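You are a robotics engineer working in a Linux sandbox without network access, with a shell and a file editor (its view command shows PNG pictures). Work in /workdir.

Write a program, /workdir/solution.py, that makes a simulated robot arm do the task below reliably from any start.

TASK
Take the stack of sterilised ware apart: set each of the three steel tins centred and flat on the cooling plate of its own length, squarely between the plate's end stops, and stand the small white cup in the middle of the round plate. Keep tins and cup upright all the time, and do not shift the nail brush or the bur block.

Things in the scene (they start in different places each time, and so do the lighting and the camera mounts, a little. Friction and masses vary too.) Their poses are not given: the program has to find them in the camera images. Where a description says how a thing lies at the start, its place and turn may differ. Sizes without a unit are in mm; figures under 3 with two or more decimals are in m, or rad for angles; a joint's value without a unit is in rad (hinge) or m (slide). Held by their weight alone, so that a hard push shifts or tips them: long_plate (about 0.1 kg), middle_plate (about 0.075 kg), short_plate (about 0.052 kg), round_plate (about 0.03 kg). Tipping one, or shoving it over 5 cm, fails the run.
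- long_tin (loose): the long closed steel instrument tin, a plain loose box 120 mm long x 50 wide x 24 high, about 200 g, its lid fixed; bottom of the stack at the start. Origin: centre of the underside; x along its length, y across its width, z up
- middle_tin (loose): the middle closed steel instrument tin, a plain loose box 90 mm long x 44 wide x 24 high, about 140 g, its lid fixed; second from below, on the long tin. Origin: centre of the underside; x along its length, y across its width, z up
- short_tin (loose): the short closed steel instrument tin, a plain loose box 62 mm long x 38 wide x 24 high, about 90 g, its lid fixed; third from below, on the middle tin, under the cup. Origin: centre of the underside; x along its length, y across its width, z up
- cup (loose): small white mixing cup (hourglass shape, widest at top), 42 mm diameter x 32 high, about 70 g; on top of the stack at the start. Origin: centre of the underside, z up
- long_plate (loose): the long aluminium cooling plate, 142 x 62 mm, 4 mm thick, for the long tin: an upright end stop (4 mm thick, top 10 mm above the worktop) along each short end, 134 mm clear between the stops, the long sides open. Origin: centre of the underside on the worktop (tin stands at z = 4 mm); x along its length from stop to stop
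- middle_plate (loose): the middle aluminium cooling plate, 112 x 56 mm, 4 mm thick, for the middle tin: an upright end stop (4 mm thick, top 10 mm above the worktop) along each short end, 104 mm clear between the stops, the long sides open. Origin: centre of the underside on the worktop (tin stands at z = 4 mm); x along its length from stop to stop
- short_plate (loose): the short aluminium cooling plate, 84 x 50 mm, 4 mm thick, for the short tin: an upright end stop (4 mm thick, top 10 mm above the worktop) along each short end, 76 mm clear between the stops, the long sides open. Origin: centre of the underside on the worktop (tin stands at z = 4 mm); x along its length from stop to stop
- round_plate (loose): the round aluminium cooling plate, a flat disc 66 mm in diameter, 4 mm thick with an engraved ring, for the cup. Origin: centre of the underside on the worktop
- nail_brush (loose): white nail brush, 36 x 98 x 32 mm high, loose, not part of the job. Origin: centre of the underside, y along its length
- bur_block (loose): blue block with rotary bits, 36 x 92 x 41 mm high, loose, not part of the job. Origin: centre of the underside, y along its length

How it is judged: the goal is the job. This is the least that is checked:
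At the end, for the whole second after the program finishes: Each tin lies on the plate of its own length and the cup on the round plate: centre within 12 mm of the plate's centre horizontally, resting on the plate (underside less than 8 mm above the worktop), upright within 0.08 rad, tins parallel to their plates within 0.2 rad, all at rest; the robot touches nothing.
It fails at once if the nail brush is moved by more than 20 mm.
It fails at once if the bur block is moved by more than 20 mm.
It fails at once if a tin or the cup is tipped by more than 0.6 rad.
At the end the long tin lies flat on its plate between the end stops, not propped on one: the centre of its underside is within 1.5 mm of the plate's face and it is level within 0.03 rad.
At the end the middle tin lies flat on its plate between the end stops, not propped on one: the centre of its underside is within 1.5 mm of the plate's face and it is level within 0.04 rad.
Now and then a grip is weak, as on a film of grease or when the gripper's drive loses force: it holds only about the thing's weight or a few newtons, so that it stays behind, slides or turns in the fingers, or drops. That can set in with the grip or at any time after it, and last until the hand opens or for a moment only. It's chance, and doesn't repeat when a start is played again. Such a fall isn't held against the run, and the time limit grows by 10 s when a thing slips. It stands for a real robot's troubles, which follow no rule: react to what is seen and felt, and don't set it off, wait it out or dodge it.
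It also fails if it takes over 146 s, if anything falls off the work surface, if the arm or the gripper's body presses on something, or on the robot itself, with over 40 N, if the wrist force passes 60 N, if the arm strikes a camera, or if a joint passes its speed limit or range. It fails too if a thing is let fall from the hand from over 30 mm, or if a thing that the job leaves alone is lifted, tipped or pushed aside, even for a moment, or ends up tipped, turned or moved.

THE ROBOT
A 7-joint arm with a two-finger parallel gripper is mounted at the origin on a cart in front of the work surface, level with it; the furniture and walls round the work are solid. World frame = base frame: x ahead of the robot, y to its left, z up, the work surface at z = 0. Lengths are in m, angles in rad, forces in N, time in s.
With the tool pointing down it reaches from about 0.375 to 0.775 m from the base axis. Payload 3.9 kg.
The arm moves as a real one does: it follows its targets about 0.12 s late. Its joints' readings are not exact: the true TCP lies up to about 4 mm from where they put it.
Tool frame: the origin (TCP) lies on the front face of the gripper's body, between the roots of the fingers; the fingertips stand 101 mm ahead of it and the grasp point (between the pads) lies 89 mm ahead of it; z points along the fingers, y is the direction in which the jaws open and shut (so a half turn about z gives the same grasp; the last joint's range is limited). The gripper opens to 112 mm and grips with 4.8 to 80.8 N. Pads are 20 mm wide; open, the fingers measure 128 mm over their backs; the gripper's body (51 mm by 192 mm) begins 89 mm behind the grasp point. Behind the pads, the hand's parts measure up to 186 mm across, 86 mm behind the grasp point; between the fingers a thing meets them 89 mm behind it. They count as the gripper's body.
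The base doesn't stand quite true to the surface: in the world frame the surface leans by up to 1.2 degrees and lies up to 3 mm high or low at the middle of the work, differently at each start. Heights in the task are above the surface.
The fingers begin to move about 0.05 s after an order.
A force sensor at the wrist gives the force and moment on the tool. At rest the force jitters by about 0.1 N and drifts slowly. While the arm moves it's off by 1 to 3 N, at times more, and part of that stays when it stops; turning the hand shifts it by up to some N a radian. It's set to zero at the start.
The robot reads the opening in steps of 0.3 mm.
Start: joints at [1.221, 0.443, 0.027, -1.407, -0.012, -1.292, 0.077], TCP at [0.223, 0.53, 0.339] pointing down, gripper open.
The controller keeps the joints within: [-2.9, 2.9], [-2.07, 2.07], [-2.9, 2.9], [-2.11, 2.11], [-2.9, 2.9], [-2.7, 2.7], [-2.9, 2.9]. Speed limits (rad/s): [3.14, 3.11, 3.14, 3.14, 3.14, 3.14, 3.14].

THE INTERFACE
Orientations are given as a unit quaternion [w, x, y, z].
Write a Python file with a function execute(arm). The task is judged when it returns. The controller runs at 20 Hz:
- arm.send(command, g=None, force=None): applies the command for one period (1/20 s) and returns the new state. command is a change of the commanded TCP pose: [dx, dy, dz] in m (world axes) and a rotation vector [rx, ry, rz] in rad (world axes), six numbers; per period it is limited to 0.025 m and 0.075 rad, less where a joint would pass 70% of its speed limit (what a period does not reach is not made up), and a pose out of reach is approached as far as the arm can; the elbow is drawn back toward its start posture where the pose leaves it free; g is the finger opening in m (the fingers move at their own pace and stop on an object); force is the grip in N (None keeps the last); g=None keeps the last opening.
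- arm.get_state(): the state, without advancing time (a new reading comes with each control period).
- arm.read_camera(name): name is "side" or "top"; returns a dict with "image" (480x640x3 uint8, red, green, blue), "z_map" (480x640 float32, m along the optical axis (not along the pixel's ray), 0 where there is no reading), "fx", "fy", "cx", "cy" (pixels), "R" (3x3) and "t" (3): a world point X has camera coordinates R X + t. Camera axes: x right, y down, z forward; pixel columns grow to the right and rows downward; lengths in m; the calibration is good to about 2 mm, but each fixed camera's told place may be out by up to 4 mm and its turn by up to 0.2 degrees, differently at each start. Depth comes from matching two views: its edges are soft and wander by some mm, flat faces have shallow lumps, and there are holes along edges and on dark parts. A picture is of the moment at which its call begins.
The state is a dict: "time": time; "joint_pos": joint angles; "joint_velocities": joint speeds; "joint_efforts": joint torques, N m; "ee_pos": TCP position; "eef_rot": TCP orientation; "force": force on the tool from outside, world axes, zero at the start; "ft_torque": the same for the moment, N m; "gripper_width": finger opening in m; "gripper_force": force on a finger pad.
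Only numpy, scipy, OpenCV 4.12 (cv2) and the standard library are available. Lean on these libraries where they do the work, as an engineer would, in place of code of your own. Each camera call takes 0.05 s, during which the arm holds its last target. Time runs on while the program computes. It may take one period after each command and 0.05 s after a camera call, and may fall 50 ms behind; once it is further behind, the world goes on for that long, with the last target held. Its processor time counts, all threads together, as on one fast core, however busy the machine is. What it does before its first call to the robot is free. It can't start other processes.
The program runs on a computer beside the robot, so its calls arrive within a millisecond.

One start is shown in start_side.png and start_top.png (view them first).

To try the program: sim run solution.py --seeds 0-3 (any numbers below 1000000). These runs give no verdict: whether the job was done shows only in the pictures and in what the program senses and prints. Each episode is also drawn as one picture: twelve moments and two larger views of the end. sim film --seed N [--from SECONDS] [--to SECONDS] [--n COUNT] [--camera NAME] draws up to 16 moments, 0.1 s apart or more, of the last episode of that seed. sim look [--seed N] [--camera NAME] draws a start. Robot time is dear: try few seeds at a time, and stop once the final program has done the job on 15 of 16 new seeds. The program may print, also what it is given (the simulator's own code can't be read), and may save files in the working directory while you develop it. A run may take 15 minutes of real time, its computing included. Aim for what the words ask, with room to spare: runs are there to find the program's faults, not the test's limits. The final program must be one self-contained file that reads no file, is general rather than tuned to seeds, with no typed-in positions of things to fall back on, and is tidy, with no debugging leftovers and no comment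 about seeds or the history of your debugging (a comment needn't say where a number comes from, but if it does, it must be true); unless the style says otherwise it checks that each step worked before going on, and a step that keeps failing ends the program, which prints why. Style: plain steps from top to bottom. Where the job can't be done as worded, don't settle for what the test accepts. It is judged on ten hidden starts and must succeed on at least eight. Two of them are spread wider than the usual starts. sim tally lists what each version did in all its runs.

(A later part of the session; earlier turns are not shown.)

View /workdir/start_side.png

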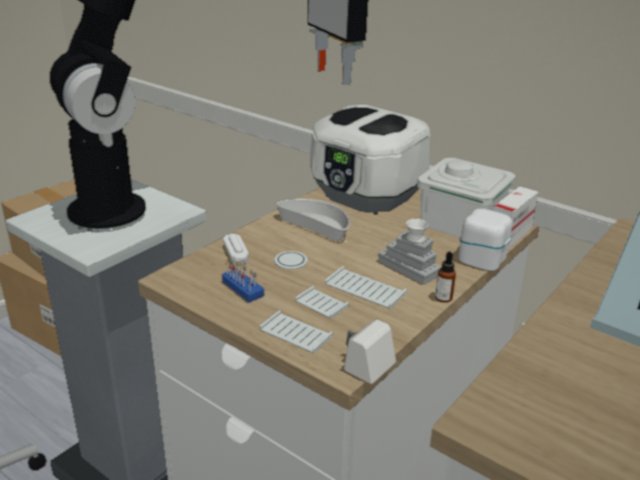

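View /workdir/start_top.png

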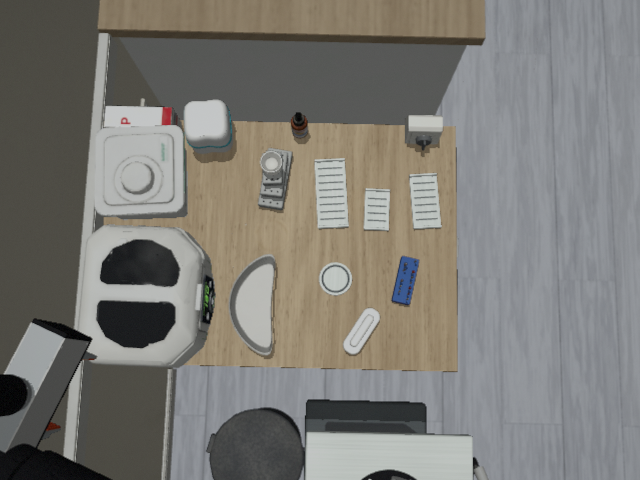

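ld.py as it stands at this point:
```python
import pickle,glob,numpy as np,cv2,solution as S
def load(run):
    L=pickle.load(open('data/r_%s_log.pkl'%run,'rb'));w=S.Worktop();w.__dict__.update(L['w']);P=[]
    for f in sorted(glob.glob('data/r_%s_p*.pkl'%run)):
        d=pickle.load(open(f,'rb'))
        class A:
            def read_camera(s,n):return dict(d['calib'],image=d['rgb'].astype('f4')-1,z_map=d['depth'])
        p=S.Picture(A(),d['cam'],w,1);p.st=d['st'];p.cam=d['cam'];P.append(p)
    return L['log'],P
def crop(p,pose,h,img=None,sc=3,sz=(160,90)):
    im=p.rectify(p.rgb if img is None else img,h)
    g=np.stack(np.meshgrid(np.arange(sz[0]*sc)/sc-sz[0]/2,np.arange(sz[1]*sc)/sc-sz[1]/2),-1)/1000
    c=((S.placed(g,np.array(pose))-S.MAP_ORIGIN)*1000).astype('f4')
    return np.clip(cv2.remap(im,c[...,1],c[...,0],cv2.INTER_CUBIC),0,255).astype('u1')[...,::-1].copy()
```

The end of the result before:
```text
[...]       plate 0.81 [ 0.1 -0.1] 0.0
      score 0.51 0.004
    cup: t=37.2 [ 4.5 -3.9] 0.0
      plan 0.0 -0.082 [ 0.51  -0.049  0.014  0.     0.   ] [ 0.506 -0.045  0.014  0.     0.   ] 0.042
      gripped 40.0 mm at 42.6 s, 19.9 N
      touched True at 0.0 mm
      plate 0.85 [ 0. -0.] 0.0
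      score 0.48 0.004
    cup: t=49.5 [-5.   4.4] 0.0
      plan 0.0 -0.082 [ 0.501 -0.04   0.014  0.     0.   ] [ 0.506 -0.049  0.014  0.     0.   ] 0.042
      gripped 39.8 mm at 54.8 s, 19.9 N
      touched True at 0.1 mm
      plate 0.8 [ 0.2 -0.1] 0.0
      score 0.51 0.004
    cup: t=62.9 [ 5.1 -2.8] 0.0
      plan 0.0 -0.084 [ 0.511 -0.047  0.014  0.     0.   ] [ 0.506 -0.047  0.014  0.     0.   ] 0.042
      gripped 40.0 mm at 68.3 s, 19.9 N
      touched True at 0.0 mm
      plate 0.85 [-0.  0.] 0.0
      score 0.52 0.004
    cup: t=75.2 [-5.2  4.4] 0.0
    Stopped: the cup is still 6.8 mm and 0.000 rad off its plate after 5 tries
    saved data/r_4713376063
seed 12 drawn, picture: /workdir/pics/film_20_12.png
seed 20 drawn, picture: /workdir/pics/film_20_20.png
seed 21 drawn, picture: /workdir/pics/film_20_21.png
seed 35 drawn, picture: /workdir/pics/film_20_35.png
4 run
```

```bash
cd /workdir; ls data | grep _p00; cat > t6.py <<'E'
from ld import *
log,P=load('4713376063')
o=[crop(P[k],[.506,-.045,0],.036,sc=5,sz=(80,80)) for k in(3,4,5)]
cv2.imwrite('m2.png',np.hstack(o))
E
python3 t6.py; sim film --seed 21 --from 40 --to 60 --n 12; sim film --seed 12 --from 78.5 --to 86 --n 12;  sim film --seed 21 --from 93 --to 94.2 --n 2 --camera top
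```

View /workdir/pics/film_20_21.png

View /workdir/m2.png

```text
r_4405035834_p00.pkl
r_4407749879_p00.pkl
r_4409223358_p00.pkl
r_4707392956_p00.pkl
r_4713376063_p00.pkl
r_4718041524_p00.pkl
picture: /workdir/pics/part_0_21.png
picture: /workdir/pics/part_1_12.png
picture: /workdir/pics/part_2_21.png
```

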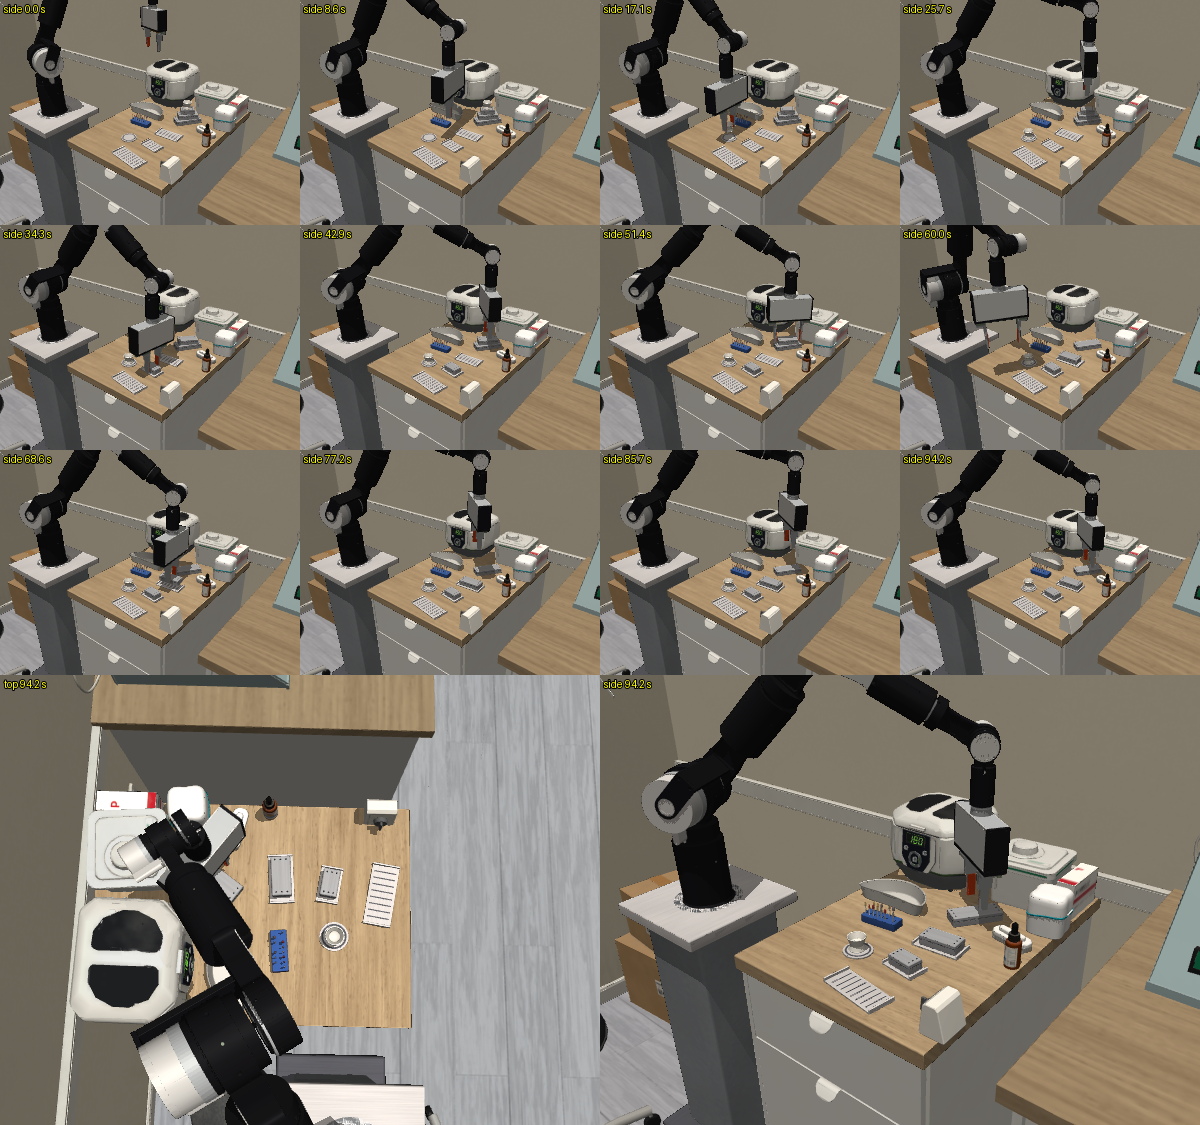

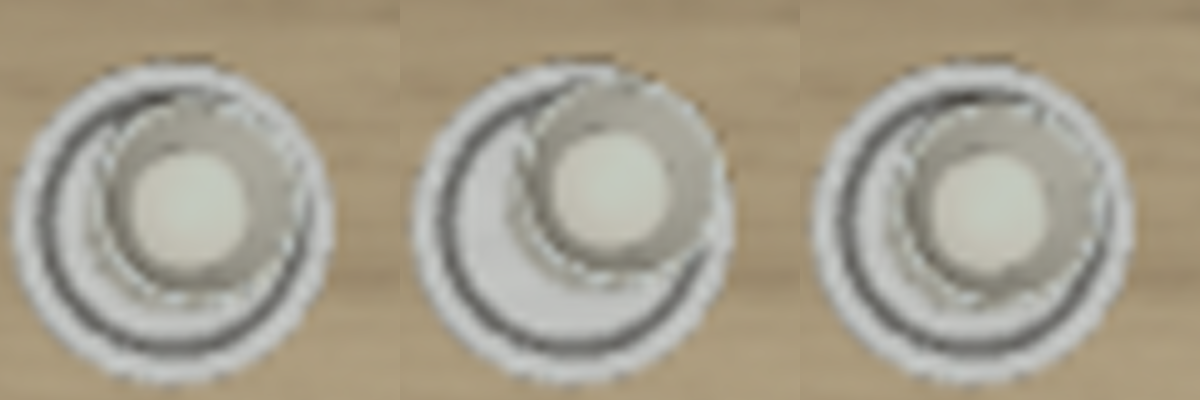

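```bash
cd /workdir; cat > t7.py <<'E'
from ld import *
o=[]
for run in('4713376063','4718041524','4707392956'):
    log,P=load(run);p=P[3];sc=S.Scene(p,S.PARK)
    H=cv2.applyColorMap(np.clip(sc.height/.22*255,0,255).astype('u1'),cv2.COLORMAP_TURBO)
    r=[]
    for im in(np.clip(p.rectify(p.rgb,.14),0,255).astype('u1')[...,::-1].copy(),H):
        im=cv2.resize(im[200:500,450:750],None,fx=2,fy=2)
        for pose,col in(([.588,.31,.935],(0,0,255)),([.588,.31,.808],(0,255,0))):
            c=S.placed(np.array([[1,1],[1,-1],[-1,-1],[-1,1]])*[.0255,.096],np.array(pose))
            cv2.polylines(im,[(((c-S.MAP_ORIGIN)*1000-[200,450])*2)[:,::-1].astype('i4')],True,col)
        r.append(im)
    o.append(np.vstack(r))
cv2.imwrite('m.png',np.hstack(o))
E
python3 t7.py
```

View /workdir/m.png

View /workdir/pics/part_0_21.png

View /workdir/pics/part_1_12.png

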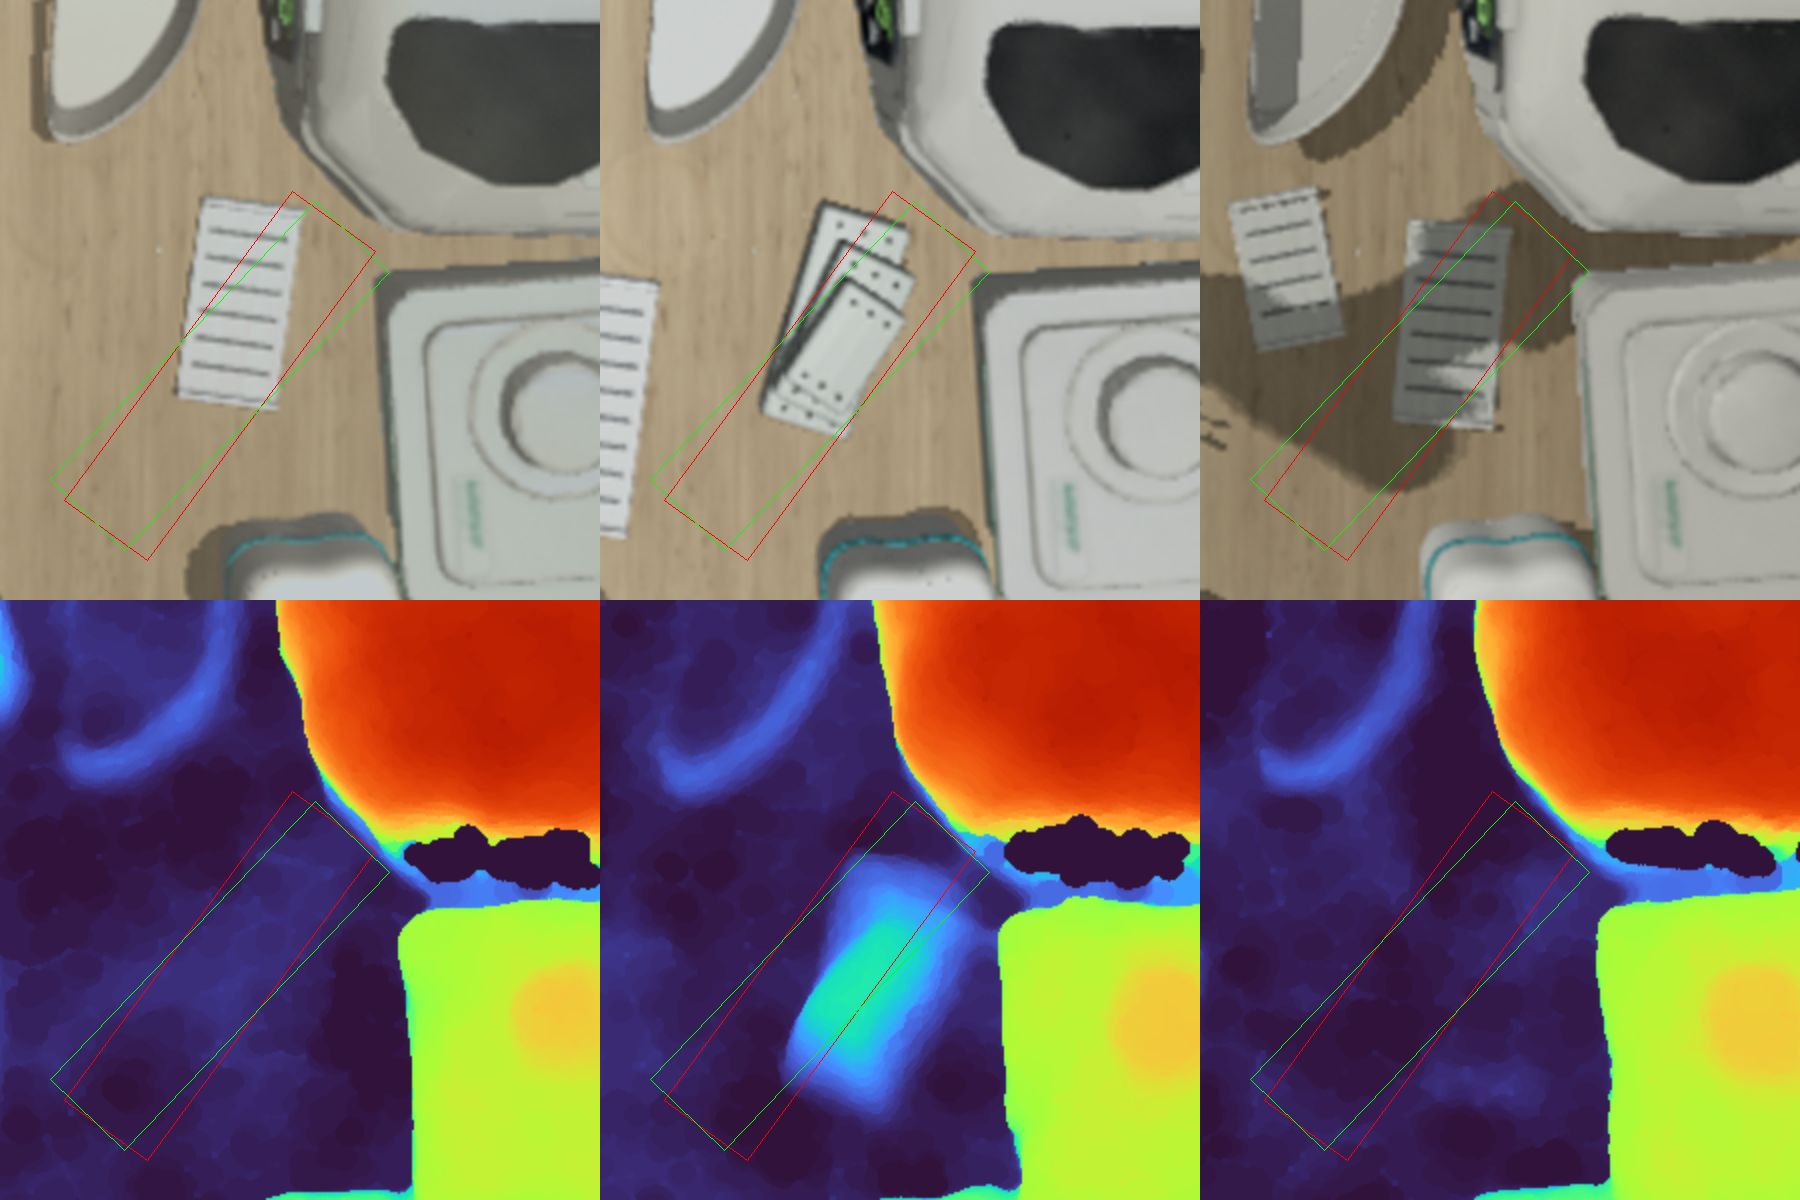

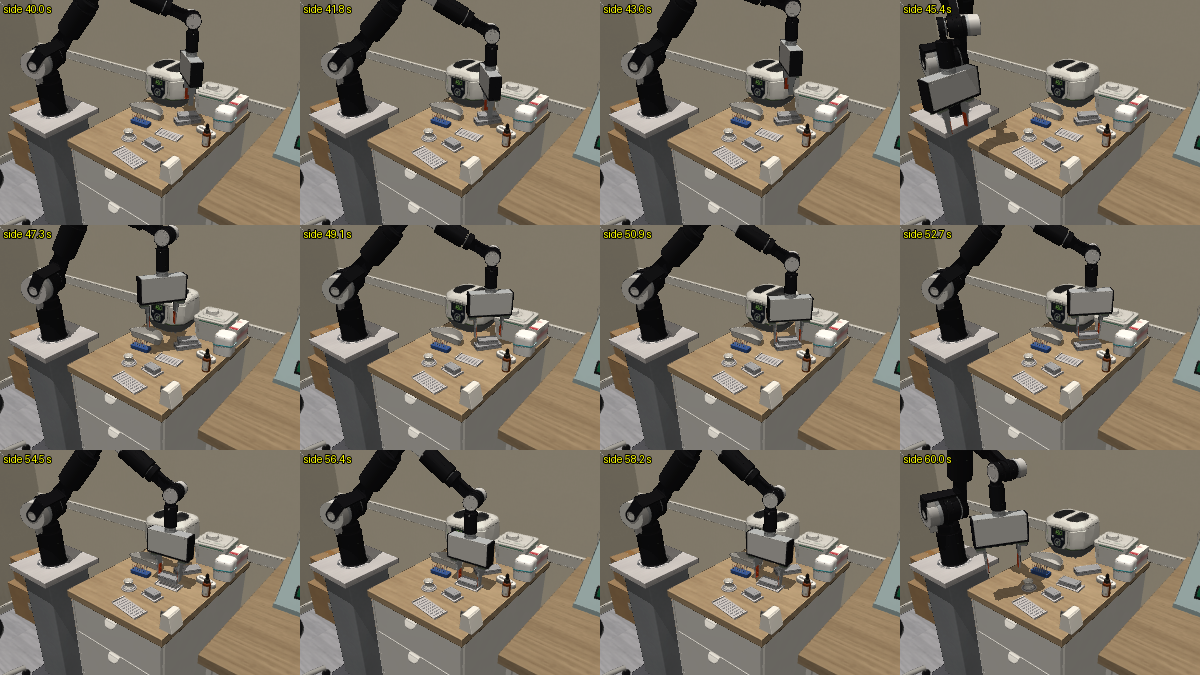

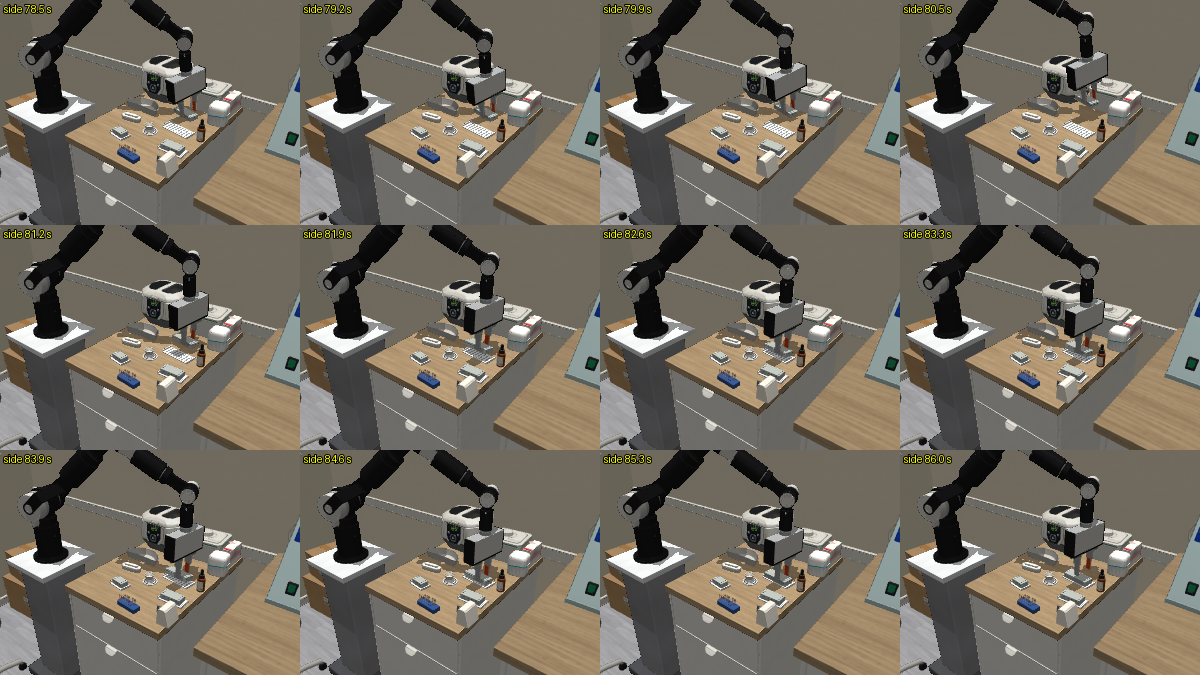

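```bash
cd /workdir; cat > t8.py <<'E'
from ld import *
import sys
from multiprocessing import Pool
def tophat(r,sat,wi,wo):
    def f(item,light):
        b=np.clip(cv2.morphologyEx(light,cv2.MORPH_TOPHAT,S.disc(r))/sat,0,1)
        ins=S.patch(.034,.034,.003);ins=ins[np.linalg.norm(ins,axis=1)<.0165]
        return [(b,S.outline(.04,.04,True),1),(b,S.outline(.047,.047,True),-wo),(b,ins,-wi)]
    return f
def radial(dd,sat,lo,mode,smooth=0):
    def f(item,light):
        T=[]
        for a in np.arange(16)*np.pi/8:
            d=dd*np.array([np.sin(a),np.cos(a)])
            inn,out=[cv2.warpAffine(light,np.c_[np.eye(2),s*d],light.shape[::-1]) for s in(1,-1)]
            v={'min':light-np.maximum(inn,out),'lap':light-(inn+out)/2,'in':light-inn}[mode]
            b=a+np.r_[-.13,0,.13]
            T.append((np.clip(v/sat,lo,1),.020*np.c_[np.cos(b),np.sin(b)],1/16))
        if smooth:
            e=np.clip(cv2.morphologyEx(light,cv2.MORPH_TOPHAT,S.disc(.002))/.06,0,1)
            ins=S.patch(.034,.034,.003);T.append((e,ins[np.linalg.norm(ins,axis=1)<.0165],-smooth))
        return T
    return f
V=dict(th2=tophat(.002,.05,1.5,.3),th2b=tophat(.002,.08,1.5,0),mn=radial(2,.04,-1,'min'),lap=radial(2,.05,-1,'lap'),lapS=radial(2,.05,-1,'lap',1),inn=radial(2.5,.06,-1,'in'),innS=radial(2.5,.06,-1,'in',1))
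it=S.ITEMS[0]
def go(run):
    log,P=load(run);L=S.Layout(S.Scene(P[0],(.22,.53)));out=[];old=S.rim_template;last=None
    for k in (0,3,4,len(P)-1):
        sc=S.Scene(P[k],S.PARK);r=[]
        ref=L.stack if k==0 else L.plates[it]
        z=np.linalg.norm(S.MAP_XY-ref[:2],axis=-1)<.04
        for n,f in V.items():
            S.rim_template=f
            s,pose,b=S.find_item(sc,it,L.plates,z)
            s2,p2,_=S.find_item(sc,it,L.plates,z&(np.linalg.norm(S.MAP_XY-pose[:2],axis=-1)>.005))
            if p2 is not None and np.linalg.norm(p2-pose)<.002:s2=np.nan
            r.append('%.2f/%4.2f %4.1f %4.1f'%(s,s2,*(pose-ref)[:2]*1000))
        out.append('%s %2d '%(run[-4:],k)+' | '.join(r))
    S.rim_template=old
    return '\n'.join(out)
print(list(V))
print('\n'.join(Pool(4).map(go,[f[7:17] for f in sorted(glob.glob('data/r_*_log.pkl'))])))
E
python3 t8.py
```

```text
['th2', 'th2b', 'mn', 'lap', 'lapS', 'inn', 'innS']
5834  0 0.57/0.14 -0.1  0.0 | 0.62/0.22  0.1  0.2 | 0.39/-0.14 -0.0  0.0 | 0.99/0.48  0.4  0.7 | 0.88/0.20  0.5  0.7 | 0.55/0.51  0.0 -0.3 | 0.44/0.31 -0.0 -0.1
5834  3 0.55/0.22 -0.4 -3.8 | 0.55/0.29 -0.2 -3.6 | 0.30/-0.17 -0.3 -3.1 | 0.95/0.50  0.5 -2.9 | 0.86/0.38  0.4 -2.9 | 0.57/0.27 -0.4 -3.5 | 0.50/0.08 -0.4 -3.5
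5834  4 0.56/0.22 -0.4 -3.8 | 0.56/0.29 -0.2 -3.6 | 0.31/-0.16 -0.3 -3.1 | 0.95/0.51  0.5 -2.9 | 0.86/0.38  0.4 -2.9 | 0.58/0.27 -0.4 -3.5 | 0.51/0.08 -0.4 -3.5
5834  6 0.56/0.21 -0.4 -3.8 | 0.56/0.29 -0.2 -3.6 | 0.31/-0.16 -0.4 -3.1 | 0.95/0.50  0.5 -2.9 | 0.86/0.37  0.4 -2.9 | 0.58/0.28 -0.4 -3.5 | 0.50/0.08 -0.4 -3.5
9879  0 0.83/0.16  0.0 -0.0 | 0.84/0.20 -0.0  0.1 | 0.72/-0.14 -0.1  0.1 | 0.96/0.48 -0.3  0.3 | 0.90/0.18 -0.2  0.3 | 0.92/0.37 -0.5  0.3 | 0.86/0.10 -0.3  0.1
9879  3 0.58/0.39  0.4 -0.8 | 0.66/0.42 -0.1 -0.8 | 0.24/0.21 -0.0 -0.8 | 0.77/0.39 -0.1 -0.7 | 0.72/0.34 -0.1 -0.7 | 0.81/0.61 -0.2 -0.7 | 0.75/0.46 -0.2 -0.7
9879  4 0.58/0.39  0.4 -0.8 | 0.65/0.42 -0.1 -0.8 | 0.24/0.21  0.2 -0.7 | 0.77/0.39 -0.1 -0.7 | 0.72/0.34 -0.1 -0.7 | 0.81/0.61 -0.2 -0.7 | 0.75/0.46 -0.2 -0.7
9879  6 0.58/0.39  0.4 -0.1 | 0.65/0.42  0.0 -0.8 | 0.24/0.21 -0.0 -0.8 | 0.77/0.39 -0.1 -0.7 | 0.71/0.33 -0.1 -0.7 | 0.81/0.61 -0.2 -0.7 | 0.75/0.46 -0.2 -0.7
3358  0 0.63/0.14  0.2  0.0 | 0.65/0.23  0.1 -0.0 | 0.37/-0.06 -0.4 -0.5 | 0.99/0.59 -0.0 -0.6 | 0.90/0.42  0.2 -0.5 | 0.61/0.44 -0.1 -0.3 | 0.51/0.28 -0.1 -0.3
3358  3 0.46/0.17  1.8 -0.4 | 0.48/ nan  1.8 -0.3 | -0.06/0.09 -10.0  0.0 | 0.97/0.64  1.9 -0.8 | 0.88/0.47  1.9 -0.8 | 0.50/0.37 -6.3 -1.5 | 0.33/0.27 -6.3 -1.5
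3358  4 0.45/0.18  1.8 -0.3 | 0.48/ nan  1.8 -0.4 | -0.04/0.10 -10.0  0.0 | 0.97/0.64  1.9 -0.8 | 0.87/0.47  1.9 -0.8 | 0.50/0.36 -6.2 -1.5 | 0.32/0.27 -6.3 -1.5
3358  6 0.46/0.17  1.8 -0.4 | 0.49/ nan  1.8 -0.4 | -0.06/0.10 -10.0  0.0 | 0.97/0.64  1.9 -0.8 | 0.88/0.47  1.9 -0.8 | 0.50/0.36 -6.3 -1.5 | 0.32/0.26 -6.3 -1.5
2956  0 0.57/0.14 -0.1  0.0 | 0.62/0.22  0.1  0.2 | 0.39/-0.14 -0.0  0.0 | 0.99/0.48  0.4  0.6 | 0.88/0.20  0.5  0.7 | 0.55/0.51  0.0 -0.3 | 0.45/0.31 -0.0 -0.4
2956  3 0.55/0.23 -0.7 -3.5 | 0.55/0.29 -0.5 -3.5 | 0.41/-0.17 -0.9 -2.9 | 0.96/0.57 -0.5 -2.9 | 0.87/0.44 -0.5 -2.9 | 0.63/0.37 -1.2 -3.2 | 0.53/0.16 -1.0 -3.1
2956  4 0.54/0.18 -0.3 -0.3 | 0.51/0.28 -0.3  0.2 | 0.43/-0.20 -0.5  0.1 | 0.99/0.61  0.3  0.7 | 0.91/0.49  0.1  1.1 | 0.72/0.41 -0.6 -0.3 | 0.64/0.24 -0.6 -0.3
2956  7 0.53/0.19 -0.3 -0.2 | 0.51/0.29 -0.3  0.2 | 0.43/-0.17 -0.5  0.1 | 0.99/0.61  0.3  0.8 | 0.91/0.49  0.1  1.0 | 0.72/0.41 -0.6 -0.2 | 0.65/0.25 -0.6 -0.3
6063  0 0.81/0.17 -0.1  0.2 | 0.86/ nan -0.0  0.1 | 0.78/-0.04 -0.0 -0.0 | 0.99/0.46 -0.0 -0.4 | 0.94/0.28  0.1 -0.4 | 0.90/0.47 -0.1 -0.0 | 0.86/0.17 -0.1  0.0
6063  3 0.47/0.49 -0.4  0.5 | 0.59/0.50 -0.1  0.3 | 0.17/0.24 -0.1  0.5 | 0.71/0.50 -0.2  0.1 | 0.67/0.40 -0.2  0.1 | 0.83/0.66 -0.3  0.8 | 0.77/0.57 -0.4  0.8
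6063  4 0.61/ nan  4.5 -3.8 | 0.63/ nan  4.5 -3.8 | 0.20/-0.06  4.5 -3.7 | 0.82/0.61  4.4 -4.2 | 0.78/0.51  4.4 -4.2 | 0.80/0.66  4.1 -3.5 | 0.76/0.56  4.1 -3.5
6063  7 0.45/0.49  0.3 -0.4 | 0.53/0.44  0.2 -0.7 | 0.20/0.13 -5.2  4.4 | 0.82/0.54  0.1 -0.8 | 0.77/0.44  0.1 -0.8 | 0.90/0.68  0.0 -0.6 | 0.85/0.59  0.0 -0.6
1524  0 0.78/0.16 -0.3  0.2 | 0.87/0.28 -0.2 -0.1 | 0.66/-0.15 -0.1  0.0 | 0.94/0.57 -0.5  0.2 | 0.88/0.28 -0.5  0.1 | 0.93/0.39 -0.1 -0.2 | 0.88/0.23 -0.1 -0.2
1524  3 0.74/0.27 -2.5 -0.8 | 0.81/0.38 -2.4 -1.1 | 0.39/0.02 -2.7 -1.5 | 0.87/0.39 -2.5 -1.2 | 0.82/0.21 -2.5 -1.2 | 0.78/0.48 -2.7 -1.5 | 0.73/0.35 -2.7 -1.5
1524  4 0.74/0.27 -2.5 -0.8 | 0.81/0.39 -2.4 -1.1 | 0.39/0.02 -2.7 -1.5 | 0.87/0.39 -2.5 -1.2 | 0.82/0.21 -2.5 -1.2 | 0.78/0.49 -2.7 -1.5 | 0.73/0.35 -2.7 -1.5
1524  8 0.74/0.27 -2.5 -0.8 | 0.81/0.38 -2.5 -1.0 | 0.39/0.02 -2.7 -1.5 | 0.87/0.40 -2.5 -1.2 | 0.82/0.22 -2.5 -1.2 | 0.78/0.48 -2.7 -1.5 | 0.73/0.35 -2.7 -1.5
```

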